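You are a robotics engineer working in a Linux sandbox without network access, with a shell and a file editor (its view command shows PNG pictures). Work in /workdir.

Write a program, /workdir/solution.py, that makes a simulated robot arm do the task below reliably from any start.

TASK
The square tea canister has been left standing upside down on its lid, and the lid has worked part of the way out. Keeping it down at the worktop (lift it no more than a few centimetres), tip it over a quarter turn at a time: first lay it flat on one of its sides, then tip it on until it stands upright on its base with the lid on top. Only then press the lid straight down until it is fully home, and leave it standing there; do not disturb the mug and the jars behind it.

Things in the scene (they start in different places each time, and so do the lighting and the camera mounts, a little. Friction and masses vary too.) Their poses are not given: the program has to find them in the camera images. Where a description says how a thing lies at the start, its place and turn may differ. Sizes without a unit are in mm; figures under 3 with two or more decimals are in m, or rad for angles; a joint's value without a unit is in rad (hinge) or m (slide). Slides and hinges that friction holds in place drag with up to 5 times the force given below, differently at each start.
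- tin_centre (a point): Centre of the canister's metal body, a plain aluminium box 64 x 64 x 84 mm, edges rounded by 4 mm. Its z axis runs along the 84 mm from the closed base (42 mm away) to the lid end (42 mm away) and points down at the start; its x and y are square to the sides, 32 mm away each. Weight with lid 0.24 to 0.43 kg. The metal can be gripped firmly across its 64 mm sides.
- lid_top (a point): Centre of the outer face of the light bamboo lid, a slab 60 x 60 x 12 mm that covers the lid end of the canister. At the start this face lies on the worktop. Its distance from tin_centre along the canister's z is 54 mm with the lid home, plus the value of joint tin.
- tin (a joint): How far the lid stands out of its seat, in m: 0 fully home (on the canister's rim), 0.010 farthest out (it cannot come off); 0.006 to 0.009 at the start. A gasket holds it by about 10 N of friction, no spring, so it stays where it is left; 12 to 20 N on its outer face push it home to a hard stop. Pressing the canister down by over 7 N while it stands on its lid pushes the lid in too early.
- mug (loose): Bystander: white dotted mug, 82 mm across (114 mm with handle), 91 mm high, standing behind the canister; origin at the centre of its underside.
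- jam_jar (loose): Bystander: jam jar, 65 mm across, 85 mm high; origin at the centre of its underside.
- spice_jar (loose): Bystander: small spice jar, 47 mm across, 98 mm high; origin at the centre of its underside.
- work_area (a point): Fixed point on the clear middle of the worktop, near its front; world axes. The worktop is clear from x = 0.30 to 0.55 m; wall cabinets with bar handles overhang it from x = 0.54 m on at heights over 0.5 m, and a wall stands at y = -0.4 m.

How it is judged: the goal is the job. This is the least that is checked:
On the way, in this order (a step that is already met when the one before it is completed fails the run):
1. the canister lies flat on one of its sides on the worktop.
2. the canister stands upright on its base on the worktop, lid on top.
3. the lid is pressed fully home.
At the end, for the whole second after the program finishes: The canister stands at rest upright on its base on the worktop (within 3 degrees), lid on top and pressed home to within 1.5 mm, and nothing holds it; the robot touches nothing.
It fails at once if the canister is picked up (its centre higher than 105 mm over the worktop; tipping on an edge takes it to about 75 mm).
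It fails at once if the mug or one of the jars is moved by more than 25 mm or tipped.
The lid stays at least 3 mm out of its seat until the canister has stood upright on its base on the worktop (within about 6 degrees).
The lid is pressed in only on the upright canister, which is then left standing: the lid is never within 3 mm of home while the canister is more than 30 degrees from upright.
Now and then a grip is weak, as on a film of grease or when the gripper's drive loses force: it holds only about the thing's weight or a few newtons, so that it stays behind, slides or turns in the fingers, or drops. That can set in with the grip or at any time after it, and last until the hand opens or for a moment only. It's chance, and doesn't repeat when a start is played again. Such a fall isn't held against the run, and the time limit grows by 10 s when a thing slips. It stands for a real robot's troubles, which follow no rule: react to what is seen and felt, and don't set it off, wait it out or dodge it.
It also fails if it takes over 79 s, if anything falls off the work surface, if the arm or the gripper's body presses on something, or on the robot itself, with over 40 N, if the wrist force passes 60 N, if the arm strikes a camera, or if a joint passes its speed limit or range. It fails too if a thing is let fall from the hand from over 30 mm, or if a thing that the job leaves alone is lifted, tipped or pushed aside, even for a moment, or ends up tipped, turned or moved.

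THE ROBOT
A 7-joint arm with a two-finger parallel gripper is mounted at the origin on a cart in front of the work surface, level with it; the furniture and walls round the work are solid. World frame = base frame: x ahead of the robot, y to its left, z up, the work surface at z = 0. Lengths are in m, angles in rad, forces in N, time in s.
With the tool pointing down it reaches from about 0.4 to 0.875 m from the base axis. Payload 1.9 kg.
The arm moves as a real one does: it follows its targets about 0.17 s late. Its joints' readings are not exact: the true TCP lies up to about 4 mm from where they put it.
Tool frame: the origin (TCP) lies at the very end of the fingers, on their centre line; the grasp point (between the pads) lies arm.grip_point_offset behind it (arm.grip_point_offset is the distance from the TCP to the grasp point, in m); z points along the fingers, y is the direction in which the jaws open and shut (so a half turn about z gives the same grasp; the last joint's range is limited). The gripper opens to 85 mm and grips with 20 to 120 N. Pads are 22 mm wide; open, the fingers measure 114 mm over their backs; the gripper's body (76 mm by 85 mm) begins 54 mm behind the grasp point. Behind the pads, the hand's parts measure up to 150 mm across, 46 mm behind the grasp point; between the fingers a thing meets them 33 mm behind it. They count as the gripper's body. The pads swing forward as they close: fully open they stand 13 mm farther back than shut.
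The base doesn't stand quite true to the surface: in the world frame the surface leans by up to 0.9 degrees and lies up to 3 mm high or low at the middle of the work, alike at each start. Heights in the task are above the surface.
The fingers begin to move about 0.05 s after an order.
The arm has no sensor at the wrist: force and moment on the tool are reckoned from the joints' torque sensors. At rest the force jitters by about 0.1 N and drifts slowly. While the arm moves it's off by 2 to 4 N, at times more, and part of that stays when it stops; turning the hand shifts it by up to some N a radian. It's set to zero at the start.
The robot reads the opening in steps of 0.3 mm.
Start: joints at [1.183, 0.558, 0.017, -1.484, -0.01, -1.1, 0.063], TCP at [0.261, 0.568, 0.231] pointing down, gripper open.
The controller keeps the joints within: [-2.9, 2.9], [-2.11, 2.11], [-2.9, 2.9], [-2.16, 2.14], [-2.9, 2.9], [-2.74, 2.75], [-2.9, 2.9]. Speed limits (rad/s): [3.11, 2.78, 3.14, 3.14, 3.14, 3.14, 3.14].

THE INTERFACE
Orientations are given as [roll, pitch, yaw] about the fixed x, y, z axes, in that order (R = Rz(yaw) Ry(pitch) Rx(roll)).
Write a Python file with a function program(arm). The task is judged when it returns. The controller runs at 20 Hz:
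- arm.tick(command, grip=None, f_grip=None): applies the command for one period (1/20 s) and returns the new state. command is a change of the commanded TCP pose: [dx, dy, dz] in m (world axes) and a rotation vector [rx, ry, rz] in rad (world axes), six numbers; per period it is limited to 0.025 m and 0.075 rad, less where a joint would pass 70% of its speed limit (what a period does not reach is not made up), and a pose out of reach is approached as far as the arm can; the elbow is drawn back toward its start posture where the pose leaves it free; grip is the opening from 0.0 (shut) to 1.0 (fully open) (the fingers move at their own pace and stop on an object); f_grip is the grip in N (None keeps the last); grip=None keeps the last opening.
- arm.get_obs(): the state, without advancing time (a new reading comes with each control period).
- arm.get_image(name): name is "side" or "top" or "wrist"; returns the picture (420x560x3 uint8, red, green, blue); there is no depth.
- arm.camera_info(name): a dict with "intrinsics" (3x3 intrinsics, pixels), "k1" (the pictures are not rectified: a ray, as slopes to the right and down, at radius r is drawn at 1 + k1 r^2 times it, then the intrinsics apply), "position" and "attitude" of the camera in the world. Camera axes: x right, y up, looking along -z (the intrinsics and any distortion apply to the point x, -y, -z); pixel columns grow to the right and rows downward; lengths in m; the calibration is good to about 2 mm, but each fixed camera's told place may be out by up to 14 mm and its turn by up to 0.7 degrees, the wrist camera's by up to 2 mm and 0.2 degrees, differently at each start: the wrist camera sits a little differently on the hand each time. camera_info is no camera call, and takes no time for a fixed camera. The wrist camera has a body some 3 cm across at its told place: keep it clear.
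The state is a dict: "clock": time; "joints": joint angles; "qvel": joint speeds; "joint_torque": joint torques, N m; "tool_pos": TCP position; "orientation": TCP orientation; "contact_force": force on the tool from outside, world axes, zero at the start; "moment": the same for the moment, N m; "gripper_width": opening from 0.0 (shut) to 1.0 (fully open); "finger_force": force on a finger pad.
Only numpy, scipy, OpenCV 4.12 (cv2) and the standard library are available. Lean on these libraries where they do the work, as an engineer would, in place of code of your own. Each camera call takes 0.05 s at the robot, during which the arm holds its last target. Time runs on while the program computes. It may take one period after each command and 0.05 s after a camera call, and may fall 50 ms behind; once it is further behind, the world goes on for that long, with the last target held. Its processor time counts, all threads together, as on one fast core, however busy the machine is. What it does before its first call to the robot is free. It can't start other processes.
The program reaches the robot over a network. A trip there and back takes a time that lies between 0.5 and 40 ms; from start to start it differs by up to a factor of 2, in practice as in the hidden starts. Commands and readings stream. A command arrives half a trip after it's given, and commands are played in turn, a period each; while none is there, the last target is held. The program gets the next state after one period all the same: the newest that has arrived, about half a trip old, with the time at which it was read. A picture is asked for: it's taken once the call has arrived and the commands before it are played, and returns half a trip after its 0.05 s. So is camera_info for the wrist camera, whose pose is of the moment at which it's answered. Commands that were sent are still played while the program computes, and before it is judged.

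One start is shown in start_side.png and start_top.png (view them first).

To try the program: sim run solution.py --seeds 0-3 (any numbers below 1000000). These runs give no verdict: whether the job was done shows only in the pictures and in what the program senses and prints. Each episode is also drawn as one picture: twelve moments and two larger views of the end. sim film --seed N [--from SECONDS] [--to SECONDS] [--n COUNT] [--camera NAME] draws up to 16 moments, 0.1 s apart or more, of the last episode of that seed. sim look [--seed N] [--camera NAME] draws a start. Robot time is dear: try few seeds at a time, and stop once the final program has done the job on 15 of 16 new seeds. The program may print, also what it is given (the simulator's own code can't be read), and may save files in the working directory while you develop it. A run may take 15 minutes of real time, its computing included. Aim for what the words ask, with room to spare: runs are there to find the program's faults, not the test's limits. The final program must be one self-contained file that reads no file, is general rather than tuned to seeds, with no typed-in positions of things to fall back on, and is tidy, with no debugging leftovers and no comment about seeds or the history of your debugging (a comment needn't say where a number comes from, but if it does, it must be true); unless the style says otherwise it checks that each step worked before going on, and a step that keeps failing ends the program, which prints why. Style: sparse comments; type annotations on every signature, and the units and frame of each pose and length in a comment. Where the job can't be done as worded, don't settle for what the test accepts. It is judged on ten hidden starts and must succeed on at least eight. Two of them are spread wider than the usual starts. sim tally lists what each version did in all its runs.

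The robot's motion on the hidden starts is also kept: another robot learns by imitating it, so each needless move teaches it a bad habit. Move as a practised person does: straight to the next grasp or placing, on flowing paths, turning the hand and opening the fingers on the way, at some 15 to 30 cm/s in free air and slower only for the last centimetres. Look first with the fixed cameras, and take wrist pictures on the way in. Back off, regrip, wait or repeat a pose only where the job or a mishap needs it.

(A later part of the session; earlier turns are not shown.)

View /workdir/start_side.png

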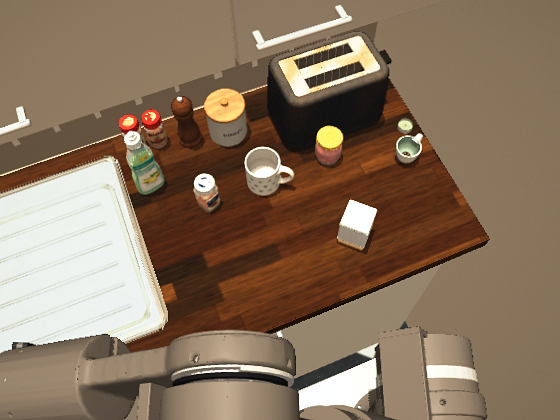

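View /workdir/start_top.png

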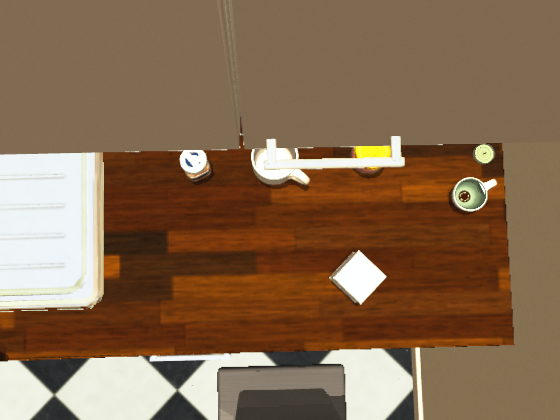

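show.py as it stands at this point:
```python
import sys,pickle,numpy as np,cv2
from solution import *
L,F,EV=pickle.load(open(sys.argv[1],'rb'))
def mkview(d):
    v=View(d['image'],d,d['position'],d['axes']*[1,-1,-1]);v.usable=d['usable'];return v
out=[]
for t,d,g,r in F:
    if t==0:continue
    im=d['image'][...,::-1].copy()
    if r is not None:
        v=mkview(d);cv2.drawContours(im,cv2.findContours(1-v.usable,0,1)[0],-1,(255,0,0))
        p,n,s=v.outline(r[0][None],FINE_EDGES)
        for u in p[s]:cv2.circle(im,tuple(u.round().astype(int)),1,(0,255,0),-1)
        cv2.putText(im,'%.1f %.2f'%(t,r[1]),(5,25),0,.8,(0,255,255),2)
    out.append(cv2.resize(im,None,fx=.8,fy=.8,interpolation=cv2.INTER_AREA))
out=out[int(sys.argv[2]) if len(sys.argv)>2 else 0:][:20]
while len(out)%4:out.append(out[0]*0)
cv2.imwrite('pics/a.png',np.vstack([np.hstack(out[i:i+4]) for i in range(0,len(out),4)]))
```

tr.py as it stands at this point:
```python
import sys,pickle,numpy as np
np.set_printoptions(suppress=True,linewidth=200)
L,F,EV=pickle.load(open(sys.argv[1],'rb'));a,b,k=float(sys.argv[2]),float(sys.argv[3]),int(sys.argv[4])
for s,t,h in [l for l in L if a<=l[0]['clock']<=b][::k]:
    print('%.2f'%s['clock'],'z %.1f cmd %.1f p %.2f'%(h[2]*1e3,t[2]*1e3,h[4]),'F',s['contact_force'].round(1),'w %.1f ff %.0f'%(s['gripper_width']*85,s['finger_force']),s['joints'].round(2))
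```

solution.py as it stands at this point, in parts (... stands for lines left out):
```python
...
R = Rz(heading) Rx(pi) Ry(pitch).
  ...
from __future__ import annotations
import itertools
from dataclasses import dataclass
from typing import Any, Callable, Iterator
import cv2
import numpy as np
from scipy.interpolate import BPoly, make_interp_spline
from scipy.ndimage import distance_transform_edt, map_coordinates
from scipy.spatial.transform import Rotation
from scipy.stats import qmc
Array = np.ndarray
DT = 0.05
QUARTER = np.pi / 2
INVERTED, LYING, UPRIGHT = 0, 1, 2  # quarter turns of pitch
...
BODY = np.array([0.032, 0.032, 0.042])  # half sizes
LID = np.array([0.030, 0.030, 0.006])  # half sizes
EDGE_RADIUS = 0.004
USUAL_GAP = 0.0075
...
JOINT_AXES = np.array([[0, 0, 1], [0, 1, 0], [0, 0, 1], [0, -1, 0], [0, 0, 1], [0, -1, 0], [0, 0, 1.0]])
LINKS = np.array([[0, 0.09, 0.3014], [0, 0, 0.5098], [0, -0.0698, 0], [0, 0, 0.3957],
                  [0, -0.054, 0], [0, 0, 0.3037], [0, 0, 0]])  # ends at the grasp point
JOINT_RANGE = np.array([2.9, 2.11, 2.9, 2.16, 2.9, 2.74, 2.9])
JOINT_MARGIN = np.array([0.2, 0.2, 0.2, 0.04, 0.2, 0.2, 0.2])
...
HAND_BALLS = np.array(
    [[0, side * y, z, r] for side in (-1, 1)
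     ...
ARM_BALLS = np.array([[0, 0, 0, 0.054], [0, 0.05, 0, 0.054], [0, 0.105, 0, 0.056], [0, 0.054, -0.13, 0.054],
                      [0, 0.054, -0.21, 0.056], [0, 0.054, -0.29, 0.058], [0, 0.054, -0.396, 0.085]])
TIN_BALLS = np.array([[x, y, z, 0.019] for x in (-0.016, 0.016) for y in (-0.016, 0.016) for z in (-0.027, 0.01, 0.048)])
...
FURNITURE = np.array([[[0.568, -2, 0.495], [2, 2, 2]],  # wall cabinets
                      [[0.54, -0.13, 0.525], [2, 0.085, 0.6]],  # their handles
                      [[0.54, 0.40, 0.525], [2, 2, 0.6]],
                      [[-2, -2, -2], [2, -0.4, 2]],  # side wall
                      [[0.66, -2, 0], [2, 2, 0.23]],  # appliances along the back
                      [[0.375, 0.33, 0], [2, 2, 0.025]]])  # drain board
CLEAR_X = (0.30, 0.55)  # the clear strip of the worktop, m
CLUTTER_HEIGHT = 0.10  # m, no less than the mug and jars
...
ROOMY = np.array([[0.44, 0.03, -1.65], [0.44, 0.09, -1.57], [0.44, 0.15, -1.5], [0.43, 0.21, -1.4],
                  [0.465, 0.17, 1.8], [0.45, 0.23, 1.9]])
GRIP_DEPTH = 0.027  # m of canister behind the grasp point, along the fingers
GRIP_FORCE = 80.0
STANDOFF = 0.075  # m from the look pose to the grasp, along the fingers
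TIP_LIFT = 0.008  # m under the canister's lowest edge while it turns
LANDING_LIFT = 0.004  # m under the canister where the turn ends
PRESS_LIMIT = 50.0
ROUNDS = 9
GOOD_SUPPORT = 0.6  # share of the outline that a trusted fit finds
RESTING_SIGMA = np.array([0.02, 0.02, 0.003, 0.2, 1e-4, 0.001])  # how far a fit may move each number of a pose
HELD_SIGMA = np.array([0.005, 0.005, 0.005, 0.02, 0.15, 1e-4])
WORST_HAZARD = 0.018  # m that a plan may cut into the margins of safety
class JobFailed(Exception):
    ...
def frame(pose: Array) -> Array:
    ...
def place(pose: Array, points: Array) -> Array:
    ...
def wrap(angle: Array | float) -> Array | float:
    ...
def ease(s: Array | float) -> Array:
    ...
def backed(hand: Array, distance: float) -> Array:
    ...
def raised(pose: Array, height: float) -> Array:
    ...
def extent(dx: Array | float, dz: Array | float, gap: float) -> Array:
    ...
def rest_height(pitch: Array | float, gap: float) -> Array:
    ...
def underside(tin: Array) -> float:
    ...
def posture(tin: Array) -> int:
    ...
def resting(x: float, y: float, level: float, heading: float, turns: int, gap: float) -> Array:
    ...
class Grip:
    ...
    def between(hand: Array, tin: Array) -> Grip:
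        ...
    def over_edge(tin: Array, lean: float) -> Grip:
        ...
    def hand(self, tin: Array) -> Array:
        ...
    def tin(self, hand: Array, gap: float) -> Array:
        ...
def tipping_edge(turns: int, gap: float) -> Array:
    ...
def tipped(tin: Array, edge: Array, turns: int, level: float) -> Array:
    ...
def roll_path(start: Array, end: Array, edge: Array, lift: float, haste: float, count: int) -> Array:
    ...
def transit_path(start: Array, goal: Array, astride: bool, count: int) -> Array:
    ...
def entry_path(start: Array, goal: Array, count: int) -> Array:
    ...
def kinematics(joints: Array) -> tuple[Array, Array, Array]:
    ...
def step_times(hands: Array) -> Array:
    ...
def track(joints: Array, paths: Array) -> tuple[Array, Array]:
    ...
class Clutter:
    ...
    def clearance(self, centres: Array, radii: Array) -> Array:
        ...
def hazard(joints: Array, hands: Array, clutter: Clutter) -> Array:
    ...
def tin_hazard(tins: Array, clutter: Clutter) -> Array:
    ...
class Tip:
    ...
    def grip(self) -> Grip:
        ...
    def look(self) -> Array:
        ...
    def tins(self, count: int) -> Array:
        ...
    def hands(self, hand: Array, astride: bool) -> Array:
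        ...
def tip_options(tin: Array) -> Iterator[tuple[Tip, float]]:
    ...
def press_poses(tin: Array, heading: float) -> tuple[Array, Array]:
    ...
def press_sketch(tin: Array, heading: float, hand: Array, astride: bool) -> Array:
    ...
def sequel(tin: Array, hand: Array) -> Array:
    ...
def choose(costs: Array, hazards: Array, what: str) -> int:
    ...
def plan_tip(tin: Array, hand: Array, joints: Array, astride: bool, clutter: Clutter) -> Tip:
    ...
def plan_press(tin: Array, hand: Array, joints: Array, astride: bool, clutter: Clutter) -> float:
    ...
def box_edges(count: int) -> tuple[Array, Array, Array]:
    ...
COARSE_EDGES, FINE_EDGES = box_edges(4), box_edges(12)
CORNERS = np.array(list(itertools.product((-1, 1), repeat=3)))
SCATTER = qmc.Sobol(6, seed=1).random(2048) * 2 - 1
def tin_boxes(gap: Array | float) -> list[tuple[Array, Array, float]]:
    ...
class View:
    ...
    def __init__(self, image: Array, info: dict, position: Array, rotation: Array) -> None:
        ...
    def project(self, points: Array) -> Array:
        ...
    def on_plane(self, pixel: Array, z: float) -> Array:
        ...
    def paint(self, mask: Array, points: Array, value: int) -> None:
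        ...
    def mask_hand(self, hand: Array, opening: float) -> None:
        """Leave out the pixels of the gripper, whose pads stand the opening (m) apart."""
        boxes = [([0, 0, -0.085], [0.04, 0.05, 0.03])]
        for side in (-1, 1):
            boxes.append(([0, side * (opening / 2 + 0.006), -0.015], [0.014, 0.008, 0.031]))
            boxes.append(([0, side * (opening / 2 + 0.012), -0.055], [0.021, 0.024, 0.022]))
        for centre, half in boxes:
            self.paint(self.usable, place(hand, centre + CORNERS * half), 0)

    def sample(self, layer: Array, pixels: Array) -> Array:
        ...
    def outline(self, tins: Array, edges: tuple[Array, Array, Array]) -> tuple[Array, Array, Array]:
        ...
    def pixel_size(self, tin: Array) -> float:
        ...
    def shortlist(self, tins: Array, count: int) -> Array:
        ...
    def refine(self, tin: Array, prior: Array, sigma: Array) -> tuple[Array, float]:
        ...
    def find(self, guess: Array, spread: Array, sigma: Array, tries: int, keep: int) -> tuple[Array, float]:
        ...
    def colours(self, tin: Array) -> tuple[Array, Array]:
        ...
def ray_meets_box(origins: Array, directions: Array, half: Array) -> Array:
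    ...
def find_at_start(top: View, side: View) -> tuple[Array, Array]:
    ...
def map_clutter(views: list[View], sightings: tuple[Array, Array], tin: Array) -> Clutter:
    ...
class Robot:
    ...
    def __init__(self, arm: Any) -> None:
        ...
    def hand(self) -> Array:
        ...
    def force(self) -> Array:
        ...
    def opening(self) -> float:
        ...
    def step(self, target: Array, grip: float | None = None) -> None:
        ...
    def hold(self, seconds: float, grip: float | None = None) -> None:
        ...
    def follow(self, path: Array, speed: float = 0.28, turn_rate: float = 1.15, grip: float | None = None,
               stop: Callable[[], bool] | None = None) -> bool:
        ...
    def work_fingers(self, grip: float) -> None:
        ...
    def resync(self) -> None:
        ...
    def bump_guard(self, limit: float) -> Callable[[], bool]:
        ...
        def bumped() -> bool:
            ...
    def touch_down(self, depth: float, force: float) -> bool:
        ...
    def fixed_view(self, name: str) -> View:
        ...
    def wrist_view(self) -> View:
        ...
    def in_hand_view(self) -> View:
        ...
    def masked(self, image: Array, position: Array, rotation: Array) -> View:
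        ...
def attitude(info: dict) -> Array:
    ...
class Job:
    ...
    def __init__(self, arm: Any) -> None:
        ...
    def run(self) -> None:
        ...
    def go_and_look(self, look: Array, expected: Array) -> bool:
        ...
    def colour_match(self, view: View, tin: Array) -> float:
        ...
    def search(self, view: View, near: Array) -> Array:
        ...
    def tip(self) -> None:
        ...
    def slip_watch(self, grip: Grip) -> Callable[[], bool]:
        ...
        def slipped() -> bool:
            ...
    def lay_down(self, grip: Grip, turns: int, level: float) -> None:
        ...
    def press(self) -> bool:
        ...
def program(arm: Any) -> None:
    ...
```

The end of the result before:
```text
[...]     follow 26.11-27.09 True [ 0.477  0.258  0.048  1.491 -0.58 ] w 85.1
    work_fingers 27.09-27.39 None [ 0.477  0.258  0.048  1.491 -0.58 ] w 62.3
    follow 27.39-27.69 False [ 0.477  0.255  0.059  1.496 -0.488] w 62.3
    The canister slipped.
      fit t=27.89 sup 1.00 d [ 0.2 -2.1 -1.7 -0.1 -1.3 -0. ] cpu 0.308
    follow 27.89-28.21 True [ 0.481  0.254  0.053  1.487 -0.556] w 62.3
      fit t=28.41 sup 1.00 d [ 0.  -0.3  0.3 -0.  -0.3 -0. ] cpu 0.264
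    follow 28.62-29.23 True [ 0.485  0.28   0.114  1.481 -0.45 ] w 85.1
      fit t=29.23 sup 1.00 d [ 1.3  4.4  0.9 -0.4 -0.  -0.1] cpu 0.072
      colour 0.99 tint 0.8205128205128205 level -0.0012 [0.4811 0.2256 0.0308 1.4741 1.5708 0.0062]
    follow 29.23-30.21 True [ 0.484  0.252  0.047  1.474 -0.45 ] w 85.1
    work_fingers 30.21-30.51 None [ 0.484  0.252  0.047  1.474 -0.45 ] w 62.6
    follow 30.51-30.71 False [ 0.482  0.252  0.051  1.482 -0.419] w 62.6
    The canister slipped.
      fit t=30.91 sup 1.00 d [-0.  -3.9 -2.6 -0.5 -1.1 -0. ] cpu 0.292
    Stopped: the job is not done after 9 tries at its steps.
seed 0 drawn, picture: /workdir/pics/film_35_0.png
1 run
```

```bash
cd /workdir; f=d/r_18118641.pkl; python3 show.py $f; python3 tr.py $f 3.3 4.7 1; echo; python3 tr.py $f 6.8 11.5 1; echo; python3 tr.py $f 13.5 14.6 1
```

View /workdir/pics/a.png

```text
3.30 z 121.3 cmd 101.9 p -0.70 F [-1.4  0.4 -2.9] w 85.1 ff 0 [ 0.57  0.86 -0.17 -1.6  -0.32 -1.25 -0.52]
3.35 z 116.3 cmd 96.8 p -0.70 F [-1.1 -0.7 -1.9] w 85.1 ff 0 [ 0.56  0.87 -0.17 -1.61 -0.32 -1.24 -0.52]
3.40 z 111.1 cmd 92.4 p -0.70 F [-1.9  0.2 -1.7] w 85.1 ff 0 [ 0.56  0.87 -0.17 -1.62 -0.33 -1.22 -0.52]
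3.45 z 105.8 cmd 89.0 p -0.70 F [-1.8  0.2 -1.2] w 85.1 ff 0 [ 0.55  0.88 -0.18 -1.64 -0.33 -1.2  -0.52]
3.50 z 100.9 cmd 86.7 p -0.70 F [-1.6  1.2 -1.8] w 85.1 ff 0 [ 0.55  0.88 -0.18 -1.65 -0.33 -1.19 -0.51]
3.55 z 96.4 cmd 85.5 p -0.70 F [-1.7  0.8 -2.9] w 85.1 ff 0 [ 0.55  0.89 -0.18 -1.66 -0.33 -1.17 -0.51]
3.60 z 92.7 cmd 85.0 p -0.70 F [-1.2 -0.5 -3.5] w 85.1 ff 0 [ 0.55  0.89 -0.18 -1.66 -0.33 -1.16 -0.51]
3.65 z 89.9 cmd 84.8 p -0.70 F [-0.9 -0.5 -3.6] w 85.1 ff 0 [ 0.54  0.89 -0.18 -1.67 -0.33 -1.16 -0.51]
3.70 z 88.0 cmd 84.8 p -0.70 F [-0.9 -0.1 -3.1] w 85.1 ff 0 [ 0.54  0.89 -0.18 -1.67 -0.33 -1.15 -0.51]
3.75 z 87.0 cmd 84.8 p -0.70 F [-1.   0.2 -3.8] w 80.6 ff 0 [ 0.54  0.9  -0.18 -1.68 -0.33 -1.15 -0.51]
3.80 z 86.5 cmd 84.8 p -0.70 F [-0.9 -0.3 -2.8] w 74.1 ff 0 [ 0.54  0.9  -0.18 -1.68 -0.33 -1.14 -0.51]
3.85 z 86.2 cmd 84.8 p -0.70 F [-0.1 -0.3 -2.1] w 67.0 ff 0 [ 0.54  0.9  -0.18 -1.68 -0.33 -1.14 -0.51]
3.90 z 86.2 cmd 84.8 p -0.70 F [-1.   0.4 -0.4] w 62.8 ff 91 [ 0.54  0.9  -0.18 -1.68 -0.34 -1.14 -0.51]
3.95 z 86.2 cmd 84.8 p -0.70 F [-0.6  1.3  2. ] w 62.8 ff 91 [ 0.54  0.9  -0.18 -1.68 -0.34 -1.14 -0.51]
4.00 z 86.3 cmd 84.9 p -0.70 F [-1.1  1.8  5.1] w 62.8 ff 91 [ 0.54  0.9  -0.18 -1.68 -0.34 -1.14 -0.51]
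4.05 z 86.2 cmd 85.1 p -0.70 F [-0.5  2.1  5.5] w 62.8 ff 91 [ 0.54  0.9  -0.18 -1.68 -0.34 -1.14 -0.51]
4.10 z 86.2 cmd 85.5 p -0.70 F [-0.2  2.4  7.3] w 62.8 ff 91 [ 0.54  0.9  -0.18 -1.68 -0.34 -1.14 -0.51]
4.15 z 85.9 cmd 86.3 p -0.70 F [1.4 2.5 7.8] w 62.8 ff 91 [ 0.54  0.9  -0.18 -1.68 -0.34 -1.14 -0.51]
4.20 z 85.4 cmd 87.5 p -0.70 F [1.5 3.5 8. ] w 62.8 ff 91 [ 0.54  0.9  -0.18 -1.68 -0.34 -1.14 -0.51]
4.25 z 84.7 cmd 89.2 p -0.70 F [4.  0.3 7.5] w 62.8 ff 91 [ 0.54  0.89 -0.18 -1.69 -0.34 -1.13 -0.51]
4.30 z 84.8 cmd 91.1 p -0.69 F [ 2.  -2.7  1.8] w 62.8 ff 91 [ 0.55  0.89 -0.19 -1.69 -0.34 -1.12 -0.51]
4.35 z 85.3 cmd 93.3 p -0.68 F [-1.  -3.7 -5.7] w 62.8 ff 91 [ 0.55  0.88 -0.18 -1.71 -0.34 -1.11 -0.51]
4.40 z 86.5 cmd 93.3 p -0.66 F [-0.7 -2.8 -7.6] w 62.8 ff 91 [ 0.56  0.87 -0.18 -1.72 -0.34 -1.09 -0.52]
4.45 z 88.6 cmd 93.3 p -0.65 F [-0.4 -2.  -6.8] w 62.8 ff 90 [ 0.57  0.85 -0.18 -1.74 -0.34 -1.07 -0.52]
4.50 z 91.1 cmd 93.3 p -0.63 F [-1.3 -1.9 -5.2] w 62.8 ff 90 [ 0.58  0.84 -0.18 -1.75 -0.34 -1.06 -0.53]
4.55 z 93.3 cmd 93.3 p -0.62 F [-1.4 -0.8 -5.3] w 62.8 ff 90 [ 0.59  0.83 -0.18 -1.76 -0.34 -1.05 -0.53]
4.66 z 94.7 cmd 92.8 p -0.61 F [-2.2 -1.4 -5.9] w 62.8 ff 90 [ 0.59  0.82 -0.17 -1.76 -0.34 -1.04 -0.54]

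6.80 z 94.7 cmd 84.7 p -0.70 F [-2.6  0.5 -2.9] w 85.1 ff 0 [ 0.64  0.89 -0.17 -1.65 -0.33 -1.18 -0.49]
6.85 z 91.2 cmd 84.2 p -0.70 F [-1.1  0.6 -3.4] w 85.1 ff 0 [ 0.63  0.89 -0.17 -1.66 -0.33 -1.17 -0.49]
6.90 z 88.7 cmd 84.1 p -0.70 F [-1.3  0.5 -0.8] w 85.1 ff 0 [ 0.63  0.89 -0.17 -1.67 -0.33 -1.17 -0.49]
6.95 z 87.1 cmd 84.1 p -0.70 F [-1.7  0.1 -1.6] w 85.1 ff 0 [ 0.63  0.89 -0.17 -1.67 -0.33 -1.16 -0.49]
7.00 z 86.2 cmd 84.1 p -0.70 F [-2.3  0.5 -2.8] w 80.6 ff 0 [ 0.63  0.9  -0.18 -1.67 -0.33 -1.16 -0.49]
7.05 z 86.0 cmd 84.1 p -0.70 F [-1.8 -0.1 -2.6] w 74.1 ff 0 [ 0.63  0.9  -0.18 -1.67 -0.33 -1.15 -0.49]
7.10 z 85.9 cmd 84.1 p -0.70 F [-6.9  2.7 -0.4] w 67.0 ff 1 [ 0.63  0.9  -0.18 -1.68 -0.33 -1.15 -0.49]
7.15 z 86.0 cmd 84.1 p -0.70 F [-3.4  1.6 -2.1] w 62.6 ff 91 [ 0.63  0.9  -0.18 -1.68 -0.33 -1.15 -0.49]
7.20 z 86.0 cmd 84.1 p -0.70 F [-2.4  2.4  0.5] w 62.6 ff 91 [ 0.63  0.9  -0.18 -1.68 -0.33 -1.15 -0.49]
7.25 z 86.0 cmd 84.2 p -0.70 F [-2.2  1.9 -0.9] w 62.6 ff 91 [ 0.63  0.9  -0.18 -1.68 -0.33 -1.15 -0.49]
7.30 z 86.0 cmd 84.4 p -0.70 F [-2.1  1.8 -0.6] w 62.6 ff 91 [ 0.63  0.9  -0.18 -1.68 -0.33 -1.15 -0.49]
7.35 z 86.0 cmd 84.9 p -0.70 F [-2.   2.3  1.2] w 62.6 ff 91 [ 0.63  0.9  -0.18 -1.68 -0.34 -1.15 -0.49]
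7.40 z 86.0 cmd 85.8 p -0.70 F [-1.2  3.3  7.1] w 62.6 ff 92 [ 0.63  0.9  -0.18 -1.68 -0.34 -1.15 -0.49]
7.45 z 85.4 cmd 87.3 p -0.70 F [0.7 2.2 6.9] w 62.6 ff 92 [ 0.63  0.9  -0.18 -1.68 -0.34 -1.15 -0.49]
7.50 z 84.7 cmd 89.2 p -0.70 F [3.1 1.9 7. ] w 62.6 ff 92 [ 0.63  0.89 -0.18 -1.68 -0.34 -1.14 -0.49]
7.55 z 84.7 cmd 91.5 p -0.69 F [ 1.5 -1.   2.7] w 62.6 ff 91 [ 0.63  0.89 -0.18 -1.69 -0.34 -1.13 -0.49]
7.60 z 85.4 cmd 94.0 p -0.68 F [ 0.8 -1.8 -4. ] w 62.6 ff 91 [ 0.64  0.88 -0.18 -1.7  -0.34 -1.12 -0.5 ]
7.71 z 89.5 cmd 96.2 p -0.64 F [-1.  -0.8 -7.2] w 62.6 ff 90 [ 0.65  0.85 -0.17 -1.74 -0.34 -1.07 -0.51]
7.76 z 92.1 cmd 97.7 p -0.62 F [-0.4 -1.  -5.4] w 62.6 ff 90 [ 0.66  0.83 -0.17 -1.75 -0.34 -1.06 -0.52]
7.81 z 93.7 cmd 98.8 p -0.60 F [-0.2 -1.8 -5.8] w 62.6 ff 90 [ 0.66  0.82 -0.17 -1.76 -0.34 -1.04 -0.53]
7.86 z 94.7 cmd 99.6 p -0.58 F [ 0.5 -2.  -4.8] w 62.6 ff 90 [ 0.67  0.8  -0.16 -1.78 -0.34 -1.01 -0.54]
7.91 z 95.7 cmd 100.2 p -0.55 F [ 0.1 -1.  -5.9] w 62.6 ff 90 [ 0.67  0.78 -0.16 -1.8  -0.34 -0.99 -0.55]
7.96 z 96.9 cmd 100.8 p -0.53 F [-2.7 -2.1 -5.4] w 62.6 ff 90 [ 0.68  0.76 -0.15 -1.82 -0.34 -0.96 -0.57]
8.01 z 98.2 cmd 101.2 p -0.50 F [-1.7 -0.8 -5.2] w 62.6 ff 90 [ 0.68  0.74 -0.14 -1.84 -0.34 -0.93 -0.59]
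8.06 z 99.5 cmd 101.6 p -0.47 F [-0.5 -1.2 -5.4] w 62.6 ff 90 [ 0.68  0.72 -0.13 -1.86 -0.34 -0.9  -0.61]
8.17 z 101.4 cmd 101.9 p -0.40 F [-2.6 -0.6 -5.3] w 62.6 ff 90 [ 0.68  0.68 -0.11 -1.89 -0.33 -0.84 -0.66]
8.22 z 102.4 cmd 102.0 p -0.37 F [-2.9 -0.7 -4. ] w 62.6 ff 90 [ 0.68  0.67 -0.11 -1.91 -0.32 -0.82 -0.68]
8.27 z 102.5 cmd 102.1 p -0.35 F [-2.5 -1.1 -4.3] w 62.6 ff 90 [ 0.67  0.66 -0.1  -1.92 -0.32 -0.8  -0.7 ]
8.32 z 101.9 cmd 102.0 p -0.32 F [-2.1 -1.2 -3.7] w 62.6 ff 90 [ 0.66  0.65 -0.09 -1.93 -0.31 -0.77 -0.73]
8.37 z 101.3 cmd 101.7 p -0.29 F [-1.6 -2.  -4.9] w 62.6 ff 90 [ 0.65  0.63 -0.07 -1.94 -0.3  -0.75 -0.76]
8.42 z 101.0 cmd 101.4 p -0.25 F [-3.3 -1.1 -4.1] w 62.6 ff 90 [ 0.63  0.62 -0.06 -1.96 -0.28 -0.72 -0.79]
8.47 z 100.8 cmd 100.9 p -0.22 F [-1.4 -1.3 -4.5] w 62.6 ff 90 [ 0.61  0.6  -0.04 -1.97 -0.26 -0.69 -0.83]
8.52 z 100.7 cmd 100.2 p -0.18 F [-2.4 -1.5 -3.8] w 62.6 ff 90 [ 0.59  0.59 -0.02 -1.98 -0.24 -0.67 -0.88]
8.63 z 100.2 cmd 99.4 p -0.10 F [-3.5 -1.6 -4.5] w 62.6 ff 90 [ 0.52  0.56  0.04 -2.01 -0.19 -0.62 -0.99]
8.68 z 100.2 cmd 98.4 p -0.07 F [-3.2 -1.2 -3.8] w 62.6 ff 90 [ 0.49  0.56  0.06 -2.01 -0.17 -0.61 -1.02]
8.73 z 99.7 cmd 97.3 p -0.05 F [-1.9 -0.8 -3.3] w 62.6 ff 90 [ 0.47  0.55  0.08 -2.02 -0.15 -0.6  -1.06]
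8.78 z 98.5 cmd 96.0 p -0.01 F [-2.3 -1.2 -2.6] w 62.6 ff 90 [ 0.43  0.54  0.11 -2.03 -0.12 -0.58 -1.11]
8.83 z 97.2 cmd 94.6 p 0.02 F [-3.3 -0.4 -2.8] w 62.6 ff 90 [ 0.39  0.54  0.14 -2.03 -0.09 -0.57 -1.16]
8.88 z 96.0 cmd 93.0 p 0.06 F [-3.2 -0.  -3.1] w 62.6 ff 90 [ 0.35  0.54  0.17 -2.04 -0.06 -0.56 -1.22]
8.93 z 94.7 cmd 91.3 p 0.10 F [-4.  -1.2 -2.3] w 62.6 ff 90 [ 0.3   0.53  0.21 -2.04 -0.02 -0.55 -1.28]
8.98 z 93.4 cmd 89.4 p 0.14 F [-4.1 -1.7 -2.4] w 62.6 ff 90 [ 0.25  0.53  0.25 -2.05  0.02 -0.55 -1.35]
9.10 z 92.2 cmd 87.3 p 0.23 F [-4.3 -1.  -2.8] w 62.6 ff 90 [ 0.13  0.54  0.34 -2.05  0.1  -0.54 -1.49]
9.15 z 91.5 cmd 85.1 p 0.25 F [-3.8  0.1 -1.5] w 62.6 ff 90 [ 0.09  0.54  0.37 -2.05  0.13 -0.54 -1.53]
9.20 z 90.4 cmd 82.7 p 0.28 F [-4.1 -1.  -0.5] w 62.6 ff 90 [ 0.06  0.55  0.39 -2.06  0.16 -0.54 -1.58]
9.25 z 88.8 cmd 80.1 p 0.31 F [-3.8 -0.3 -0.3] w 62.6 ff 90 [ 0.02  0.56  0.42 -2.06  0.19 -0.54 -1.63]
9.30 z 86.5 cmd 77.5 p 0.35 F [-2.7 -0.  -0.4] w 62.6 ff 90 [-0.03  0.57  0.45 -2.05  0.22 -0.54 -1.68]
9.35 z 83.5 cmd 74.4 p 0.39 F [-1.2  0.5 -1.3] w 62.6 ff 90 [-0.07  0.58  0.48 -2.06  0.25 -0.55 -1.74]
9.40 z 80.1 cmd 71.1 p 0.43 F [-3.4 -0.2 -1.2] w 62.6 ff 90 [-0.12  0.6   0.52 -2.05  0.28 -0.56 -1.79]
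9.45 z 76.4 cmd 67.4 p 0.47 F [-4.3 -0.2 -0.7] w 62.6 ff 90 [-0.17  0.62  0.54 -2.05  0.31 -0.57 -1.85]
9.57 z 68.4 cmd 63.6 p 0.57 F [-4.  -0.6 -0.6] w 62.6 ff 90 [-0.26  0.68  0.6  -2.04  0.36 -0.6  -1.95]
9.62 z 65.4 cmd 59.8 p 0.60 F [-3.  -1.1 -0.6] w 62.6 ff 90 [-0.29  0.7   0.62 -2.04  0.38 -0.61 -1.98]
9.67 z 63.4 cmd 56.4 p 0.63 F [-4.5 -1.9  0.9] w 62.6 ff 90 [-0.31  0.72  0.63 -2.03  0.39 -0.62 -2.02]
9.72 z 61.4 cmd 53.6 p 0.66 F [-3.6 -1.1 -0.2] w 62.6 ff 90 [-0.34  0.74  0.64 -2.02  0.41 -0.64 -2.05]
9.77 z 58.8 cmd 51.7 p 0.70 F [-4.4 -0.8  1. ] w 62.6 ff 90 [-0.37  0.76  0.66 -2.02  0.42 -0.65 -2.08]
9.82 z 55.6 cmd 50.5 p 0.73 F [-2.3 -0.4  1.3] w 62.6 ff 90 [-0.39  0.79  0.67 -2.01  0.43 -0.67 -2.11]
9.87 z 52.3 cmd 49.8 p 0.77 F [-3.4 -0.5  0. ] w 62.6 ff 90 [-0.42  0.82  0.68 -2.    0.44 -0.68 -2.14]
9.92 z 49.4 cmd 49.6 p 0.80 F [-2.9 -1.5  2. ] w 62.6 ff 90 [-0.43  0.84  0.68 -1.99  0.45 -0.69 -2.16]
10.03 z 46.2 cmd 49.5 p 0.84 F [-5.2 -1.7 -0.4] w 62.6 ff 91 [-0.46  0.87  0.69 -1.98  0.47 -0.72 -2.19]
10.07 z 46.5 cmd 48.9 p 0.85 F [-4.  -1.  -0.7] w 62.6 ff 90 [-0.46  0.87  0.69 -1.97  0.47 -0.72 -2.2 ]
10.12 z 47.6 cmd 48.3 p 0.85 F [-3.   0.1 -0.3] w 62.6 ff 90 [-0.46  0.88  0.69 -1.97  0.48 -0.73 -2.21]
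10.18 z 49.0 cmd 47.7 p 0.86 F [-2.7 -1.9 -1. ] w 62.6 ff 90 [-0.46  0.88  0.69 -1.96  0.49 -0.73 -2.22]
10.22 z 50.2 cmd 47.1 p 0.86 F [-3.4 -2.9 -1.5] w 62.6 ff 90 [-0.46  0.88  0.69 -1.96  0.49 -0.73 -2.22]
10.28 z 51.1 cmd 46.5 p 0.86 F [-3.1 -2.9 -0.9] w 62.6 ff 90 [-0.46  0.88  0.69 -1.96  0.5  -0.74 -2.23]
10.32 z 51.3 cmd 45.9 p 0.87 F [-3.2 -2.2 -0.3] w 62.6 ff 90 [-0.45  0.88  0.68 -1.96  0.5  -0.74 -2.23]
10.38 z 50.8 cmd 45.3 p 0.87 F [-3.4 -2.2 -0.1] w 62.6 ff 90 [-0.45  0.88  0.68 -1.95  0.51 -0.74 -2.24]
10.43 z 49.9 cmd 44.7 p 0.87 F [-3.1 -1.7 -0. ] w 62.6 ff 90 [-0.45  0.88  0.67 -1.95  0.51 -0.74 -2.24]
10.47 z 49.0 cmd 44.1 p 0.87 F [-2.8 -0.9 -0.3] w 62.6 ff 90 [-0.44  0.88  0.67 -1.95  0.51 -0.74 -2.25]
10.53 z 48.1 cmd 43.5 p 0.87 F [-3.5 -1.1 -0.1] w 62.6 ff 90 [-0.44  0.88  0.66 -1.95  0.52 -0.74 -2.25]
10.57 z 47.3 cmd 42.9 p 0.87 F [-3.2 -1.2  0.4] w 62.6 ff 90 [-0.44  0.88  0.66 -1.95  0.52 -0.74 -2.26]
10.62 z 46.6 cmd 42.3 p 0.87 F [-3.  -1.2  0.9] w 62.6 ff 90 [-0.43  0.88  0.65 -1.95  0.53 -0.75 -2.26]
10.68 z 45.9 cmd 41.7 p 0.87 F [-2.7 -1.6  0.8] w 62.6 ff 90 [-0.43  0.88  0.65 -1.94  0.53 -0.75 -2.26]
10.72 z 45.2 cmd 41.1 p 0.87 F [-2.8 -1.4  1.4] w 62.6 ff 90 [-0.43  0.88  0.64 -1.94  0.53 -0.75 -2.27]
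10.78 z 44.6 cmd 40.5 p 0.87 F [-3.2 -1.2  1.4] w 62.6 ff 90 [-0.42  0.88  0.64 -1.94  0.54 -0.75 -2.27]
10.82 z 44.0 cmd 39.9 p 0.87 F [-2.8 -1.9  4.3] w 62.6 ff 90 [-0.42  0.88  0.63 -1.94  0.54 -0.75 -2.28]
10.88 z 43.7 cmd 39.3 p 0.87 F [-2.7 -2.1  7.9] w 62.6 ff 91 [-0.42  0.88  0.63 -1.94  0.54 -0.75 -2.28]
10.93 z 43.5 cmd 40.5 p 0.87 F [-2.  -3.5 13.9] w 62.6 ff 92 [-0.41  0.89  0.62 -1.94  0.55 -0.76 -2.28]
10.97 z 43.5 cmd 40.5 p 0.87 F [-1.2 -4.3 18.2] w 62.6 ff 92 [-0.41  0.89  0.62 -1.94  0.55 -0.76 -2.29]
11.03 z 42.9 cmd 40.5 p 0.87 F [-3.1 -1.6  3.3] w 67.3 ff 0 [-0.41  0.89  0.61 -1.93  0.55 -0.76 -2.29]
11.07 z 42.3 cmd 40.5 p 0.87 F [-3.5 -1.1  3. ] w 74.1 ff 0 [-0.41  0.89  0.61 -1.93  0.56 -0.76 -2.3 ]
11.12 z 41.9 cmd 40.7 p 0.87 F [-3.5 -1.4  2.9] w 80.6 ff 0 [-0.4   0.89  0.61 -1.93  0.56 -0.76 -2.3 ]
11.18 z 41.8 cmd 41.5 p 0.87 F [-3.7 -1.5  2.9] w 84.8 ff 0 [-0.4   0.89  0.6  -1.93  0.56 -0.76 -2.3 ]
11.22 z 41.7 cmd 43.6 p 0.87 F [-3.5 -1.4  2.8] w 85.1 ff 0 [-0.4   0.89  0.6  -1.93  0.57 -0.76 -2.31]
11.28 z 41.4 cmd 47.3 p 0.87 F [-4.4 -1.3  2.1] w 85.1 ff 0 [-0.39  0.89  0.59 -1.93  0.57 -0.77 -2.31]
11.32 z 41.5 cmd 52.6 p 0.86 F [-4.3 -1.1  1.1] w 85.1 ff 0 [-0.39  0.88  0.59 -1.93  0.57 -0.77 -2.31]
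11.38 z 42.8 cmd 59.0 p 0.86 F [-4.5 -0.5  1.3] w 85.1 ff 0 [-0.39  0.88  0.58 -1.93  0.57 -0.77 -2.31]
11.43 z 45.8 cmd 65.4 p 0.84 F [-3.3 -0.9 -0.6] w 85.1 ff 0 [-0.38  0.86  0.57 -1.93  0.57 -0.77 -2.3 ]
11.47 z 50.7 cmd 71.4 p 0.82 F [-3.5 -0.1 -0.7] w 85.1 ff 0 [-0.36  0.84  0.55 -1.93  0.57 -0.77 -2.28]

13.51 z 72.4 cmd 51.9 p -0.45 F [-3.9  0.5 -0.6] w 85.1 ff 0 [ 1.02  0.82 -0.29 -1.82 -0.28 -0.75 -0.87]
13.56 z 66.4 cmd 49.3 p -0.45 F [-3.4 -0.3 -1.9] w 85.1 ff 0 [ 1.02  0.83 -0.29 -1.82 -0.29 -0.74 -0.87]
13.61 z 61.1 cmd 47.9 p -0.45 F [-2.9 -0.7 -1.2] w 85.1 ff 0 [ 1.02  0.84 -0.29 -1.83 -0.29 -0.72 -0.86]
13.66 z 56.7 cmd 47.3 p -0.45 F [-3.5 -1.4 -2.2] w 85.1 ff 0 [ 1.01  0.85 -0.29 -1.83 -0.29 -0.71 -0.86]
13.71 z 53.4 cmd 47.2 p -0.45 F [-2.8 -0.9 -2.1] w 85.1 ff 0 [ 1.01  0.85 -0.29 -1.83 -0.29 -0.71 -0.86]
13.76 z 51.3 cmd 47.2 p -0.46 F [-2.1 -0.3 -2.5] w 85.1 ff 0 [ 1.01  0.86 -0.29 -1.83 -0.29 -0.7  -0.86]
13.81 z 50.2 cmd 47.2 p -0.45 F [-2.6 -0.  -1.4] w 80.6 ff 0 [ 1.01  0.86 -0.29 -1.84 -0.29 -0.7  -0.86]
13.86 z 49.7 cmd 47.2 p -0.45 F [-2.9  0.1 -1. ] w 74.1 ff 0 [ 1.01  0.86 -0.29 -1.84 -0.29 -0.69 -0.86]
13.91 z 49.6 cmd 47.2 p -0.45 F [-4.6 -0.7 -0.4] w 67.0 ff 0 [ 1.01  0.86 -0.29 -1.84 -0.29 -0.69 -0.86]
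13.96 z 50.0 cmd 47.2 p -0.45 F [-8.3  6.1 11.7] w 62.6 ff 86 [ 1.01  0.86 -0.29 -1.84 -0.29 -0.69 -0.86]
14.01 z 50.0 cmd 47.2 p -0.46 F [-5.7  4.6 14.1] w 62.6 ff 87 [ 1.01  0.86 -0.29 -1.84 -0.29 -0.69 -0.86]
14.06 z 50.0 cmd 47.3 p -0.46 F [-5.2  3.5 11. ] w 62.6 ff 86 [ 1.01  0.86 -0.29 -1.84 -0.29 -0.69 -0.86]
14.11 z 50.1 cmd 47.7 p -0.46 F [-5.   3.   9.9] w 62.6 ff 86 [ 1.01  0.86 -0.29 -1.84 -0.29 -0.69 -0.86]
14.16 z 50.0 cmd 48.8 p -0.46 F [-5.5  3.7 11.1] w 62.6 ff 86 [ 1.01  0.86 -0.29 -1.84 -0.29 -0.69 -0.86]
14.21 z 50.0 cmd 50.8 p -0.46 F [-7.5  4.7 15. ] w 62.6 ff 87 [ 1.01  0.86 -0.29 -1.84 -0.29 -0.69 -0.86]
14.26 z 50.1 cmd 53.8 p -0.45 F [-7.   5.1 11.4] w 62.6 ff 87 [ 1.    0.86 -0.29 -1.84 -0.29 -0.69 -0.86]
14.31 z 50.4 cmd 57.7 p -0.45 F [-4.3  1.  -5. ] w 62.3 ff 87 [ 1.    0.86 -0.29 -1.84 -0.29 -0.69 -0.87]
14.36 z 51.1 cmd 57.7 p -0.44 F [-2.9  0.4 -4.6] w 62.3 ff 88 [ 0.98  0.85 -0.29 -1.85 -0.29 -0.68 -0.88]
14.41 z 52.8 cmd 57.7 p -0.42 F [-2.8 -1.2 -6. ] w 62.3 ff 88 [ 0.97  0.83 -0.28 -1.85 -0.28 -0.68 -0.9 ]
14.46 z 55.5 cmd 57.7 p -0.40 F [-3.4 -1.7 -6.3] w 62.3 ff 87 [ 0.95  0.82 -0.27 -1.86 -0.27 -0.67 -0.91]
14.51 z 58.4 cmd 57.7 p -0.38 F [-3.4 -1.3 -4.6] w 62.3 ff 87 [ 0.94  0.81 -0.26 -1.86 -0.26 -0.67 -0.92]
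```

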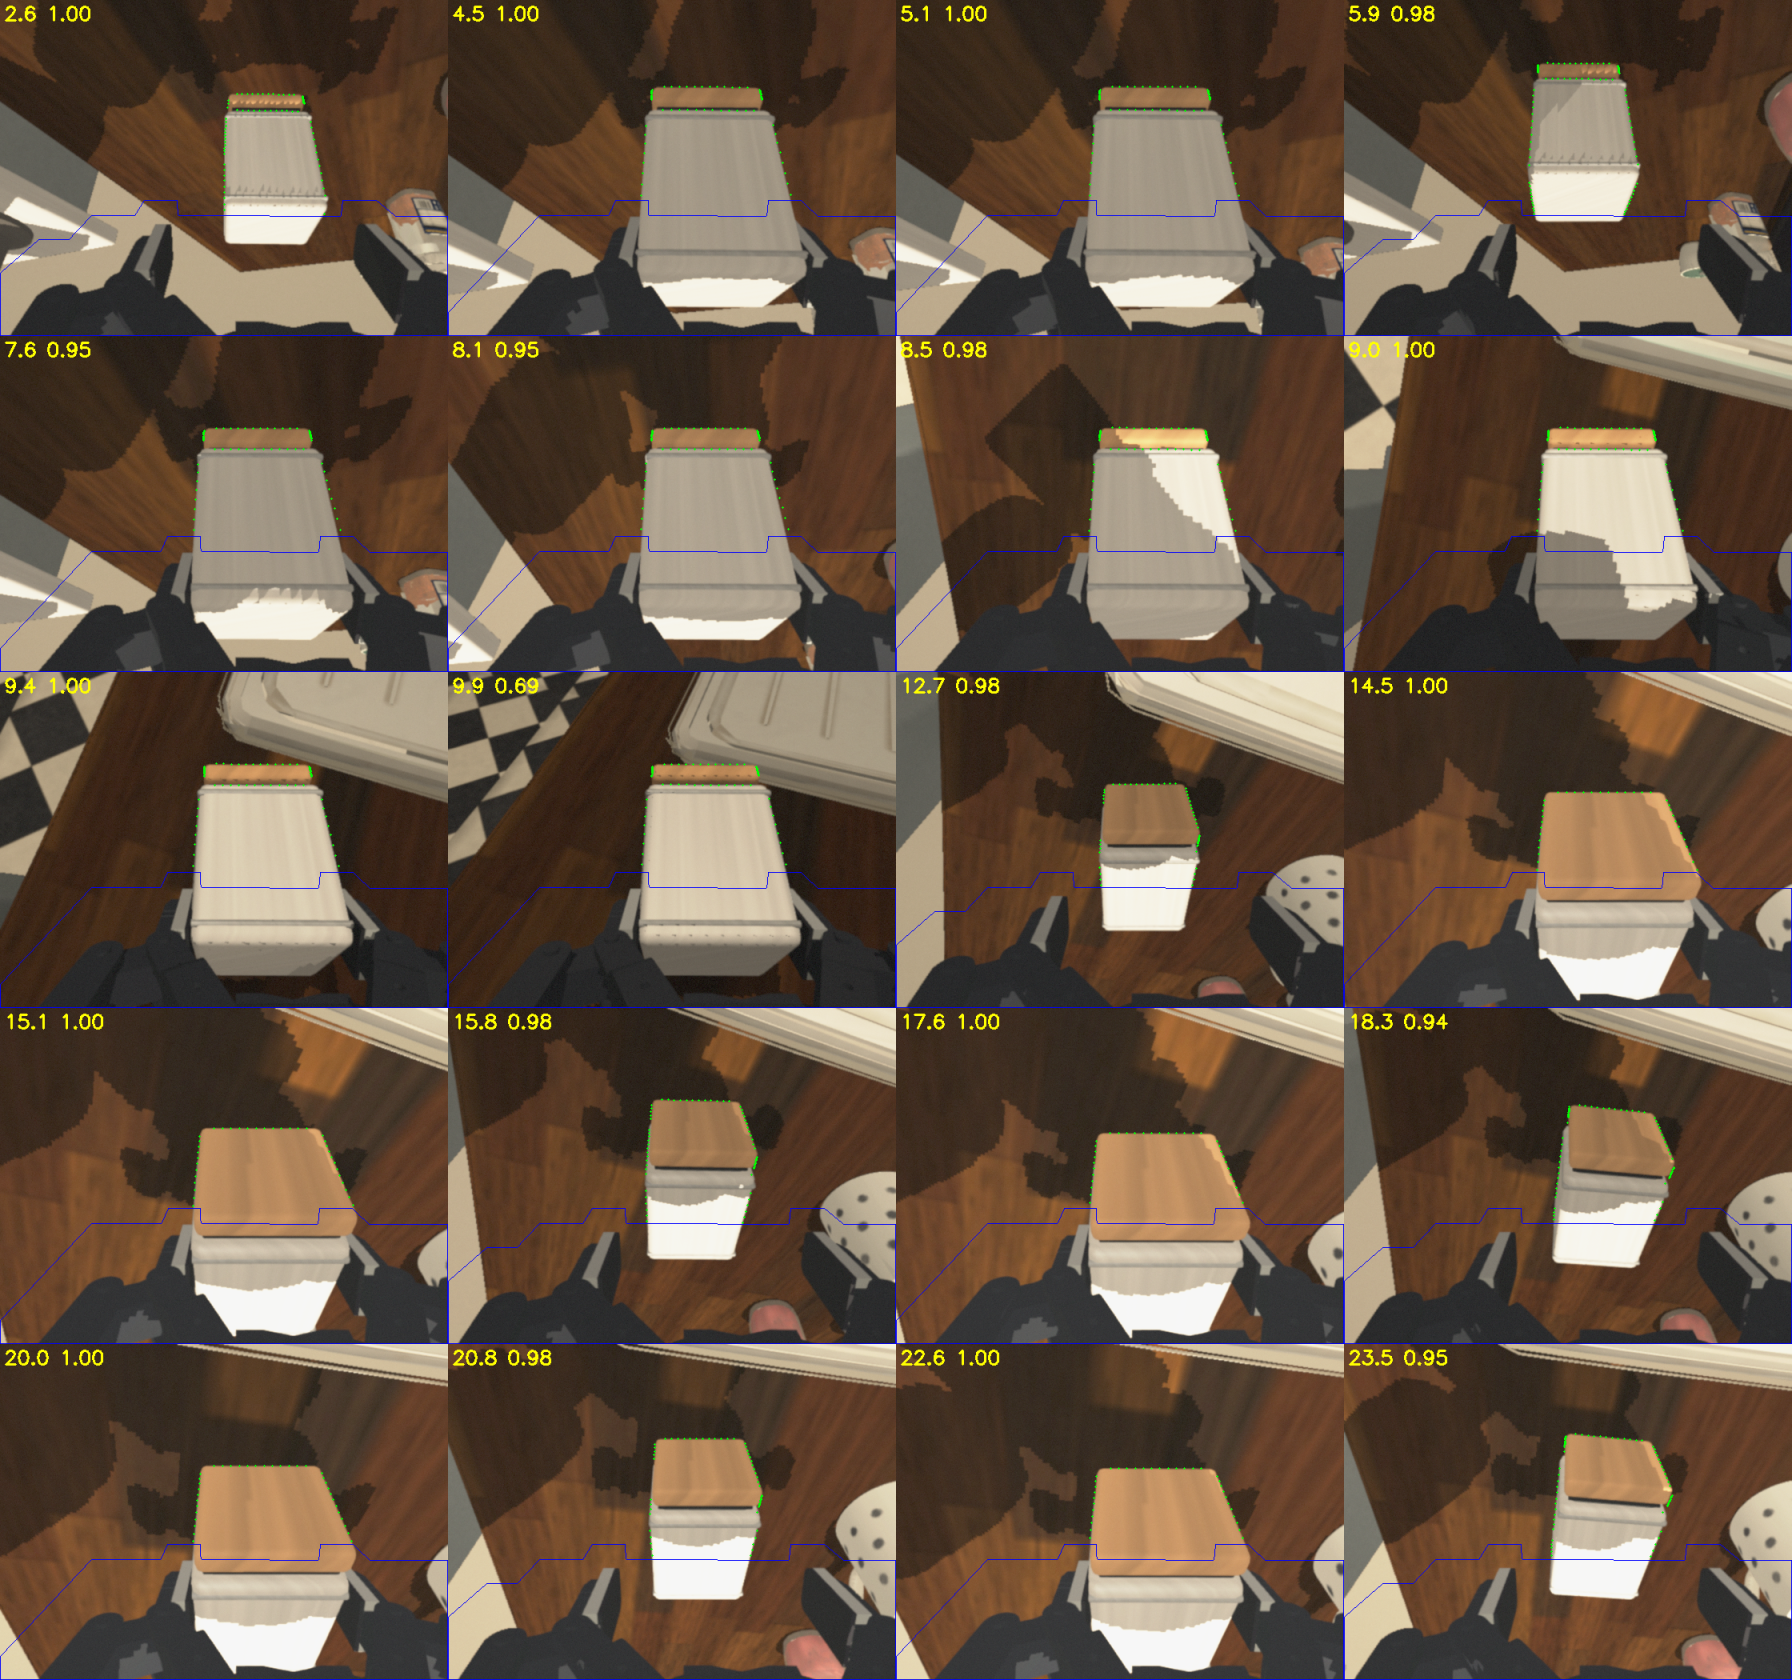

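```bash
cd /workdir; f=d/r_18118641.pkl; python3 - <<'E'
import pickle,numpy as np
L,F,EV=pickle.load(open('/workdir/d/r_18118641.pkl','rb'))
np.set_printoptions(suppress=True,linewidth=200)
for s,t,h in L:
    if np.linalg.norm(s['contact_force'])>16: print('%.2f'%s['clock'],s['contact_force'].round(1),((h-t)*1e3).round(1),round(s['gripper_width']*85,1),round(s['finger_force']))
E
python3 - <<'E'
s=open('solution.py').read()
a=s.index('        boxes = [([0, 0, -0.085]');b=s.index('        for centre, half in boxes:')
s=s[:a]+'''        swing = 0.013 * (opening / 0.085) ** 2
        boxes = [([0, 0, -0.07], [0.024, 0.04, 0.012])]
        for side in (-1, 1):
            boxes.append(([0, side * (opening / 2 + 0.004), -swing], [0.013, 0.006, 0.021]))
            boxes.append(([0, side * (opening / 2 + 0.009), -0.02 - swing], [0.015, 0.01, 0.016]))
            boxes.append(([0, side * (opening / 2 + 0.002), -0.044], [0.02, 0.022, 0.012]))
'''+s[b:]
open('solution.py','w').write(s)
E
cat > t7.py <<'E'
import sys,pickle,numpy as np,cv2
from solution import *
L,F,EV=pickle.load(open('d/r_18118641.pkl','rb'))
out=[]
for i,w in ((2,.085),(3,.0628),(12,.085),(13,.0626)):
    pass
F=[f for f in F if f[0]>0]
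for i,w in ((0,.085),(1,.0628),(10,.085),(11,.0626)):
    t,d,g,r=F[i];h=[l[2] for l in L if l[0]['clock']<=t+1e-6][-1]
    t1,d1,_,_=F[1];h1=[l[2] for l in L if l[0]['clock']<=t1+1e-6][-1]
    v=View(d['image'],d,d1['position'],d1['axes']*[1,-1,-1]);v.mask_hand(h1,w)
    im=cv2.convertScaleAbs(d['image'][...,::-1].copy(),alpha=1.6);cv2.drawContours(im,cv2.findContours(1-v.usable,0,1)[0],-1,(255,0,0));out.append(im)
cv2.imwrite('pics/a.png',np.vstack([np.hstack(out[:2]),np.hstack(out[2:])]))
E
python3 t7.py
```

View /workdir/pics/a.png

```text
10.97 [-1.2 -4.3 18.2] [ 2.1  0.9  2.9 -5.1 -0.4] 62.6 92
14.21 [-7.5  4.7 15. ] [  3.1   0.6  -0.7   4.1 -36.8] 62.6 87
17.07 [-4.7  4.  16.9] [ 2.2  1.5  2.   2.  -3.6] 62.6 87
17.27 [-6.1  3.4 16.8] [  2.5   2.   -1.6   3.6 -35. ] 62.6 88
17.32 [-5.6  4.5 15.9] [  3.1   1.6  -4.6   4.9 -60. ] 62.6 88
19.57 [-2.7  2.1 17.7] [ 3.1  0.   3.3 -6.3 -2.7] 62.6 85
19.62 [-7.5  8.7 41.8] [ 3.2 -0.   3.2 -5.8 -3.3] 62.6 88
19.68 [-5.7  5.9 35.8] [ 3.2  0.   3.1 -6.  -4.1] 62.6 87
19.73 [-6.2  6.4 37.5] [ 3.2  0.1  2.7 -6.4 -8. ] 62.6 87
19.77 [-9.6  5.9 41.3] [  3.3   0.5   1.6  -6.7 -17.8] 62.6 88
19.82 [-10.9   9.1  54.3] [  3.3   1.2  -0.4  -7.5 -34.9] 62.6 90
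19.88 [-6.4  9.4 38.6] [  3.4   1.2  -0.4  -7.7 -32. ] 62.6 88
19.93 [-3.6  6.7 22.2] [  3.4   1.   -0.3  -5.2 -25.3] 62.6 86
22.12 [-5.3  5.  18.6] [ 2.8  0.7  2.5  0.7 -4.8] 62.3 89
22.27 [-5.2  4.  14.6] [  2.8   0.7   0.9   0.7 -19.1] 62.3 88
22.32 [-6.   5.5 19.1] [  3.    0.4  -1.1  -0.1 -36.4] 62.3 89
22.38 [-5.9  7.4 21. ] [  3.4  -0.4  -4.1  -0.9 -61.2] 62.3 89
24.74 [-6.8  4.4 15.7] [ 2.8  1.   3.  -4.2 -1.8] 62.3 86
24.79 [-8.7 11.8 41.8] [ 2.9  0.9  2.9 -4.2 -2.2] 62.6 90
24.84 [-5.6  7.9 34.4] [ 2.9  1.   2.9 -4.4 -3. ] 62.6 89
24.89 [-6.2  8.4 36.5] [ 2.9  1.   2.4 -4.7 -6.9] 62.6 89
24.94 [-7.2  9.5 37.4] [  3.    1.    1.3  -5.6 -16.4] 62.6 89
24.99 [-7.  10.3 35.1] [  3.3   0.9  -0.6  -7.7 -33.8] 62.6 89
25.04 [-5.6  8.4 27.5] [  3.8   0.3  -3.6 -11.  -58.2] 62.3 88
27.39 [-3.7  8.2 31.1] [ 2.6  0.3  2.8 -5.3 -2.5] 62.3 88
27.44 [-4.4  5.6 26.5] [ 2.7  0.4  2.8 -5.3 -3.6] 62.3 88
27.49 [-4.7  6.2 27.9] [ 2.7  0.5  2.3 -5.6 -7.4] 62.3 88
27.54 [-5.2  7.7 28.7] [  2.8   0.8   1.2  -6.4 -17. ] 62.3 88
27.59 [-1.4  9.2 26.2] [  3.    0.8  -0.8  -8.  -34.9] 62.3 88
27.64 [-2.5  8.8 26.2] [  3.2   0.5  -3.8 -10.  -60.1] 62.3 88
30.51 [-3.6  6.5 22.5] [ 2.4  0.5  2.4 -1.1 -3.9] 62.6 90
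30.56 [-3.4  4.3 15.7] [ 2.4  0.5  2.3 -1.3 -4.8] 62.6 90
30.61 [-3.2  4.5 16.2] [ 2.6  0.5  1.9 -2.3 -8.5] 62.6 90
30.66 [-3.2  4.5 16.5] [  3.    0.5   0.8  -4.9 -17.8] 62.6 90
30.71 [-3.5  8.7 27.7] [  3.8   0.4  -1.2  -9.4 -34.5] 62.6 91
30.76 [-3.6 10.1 34.3] [  3.8   0.1  -1.2  -8.7 -32.7] 62.6 92
```

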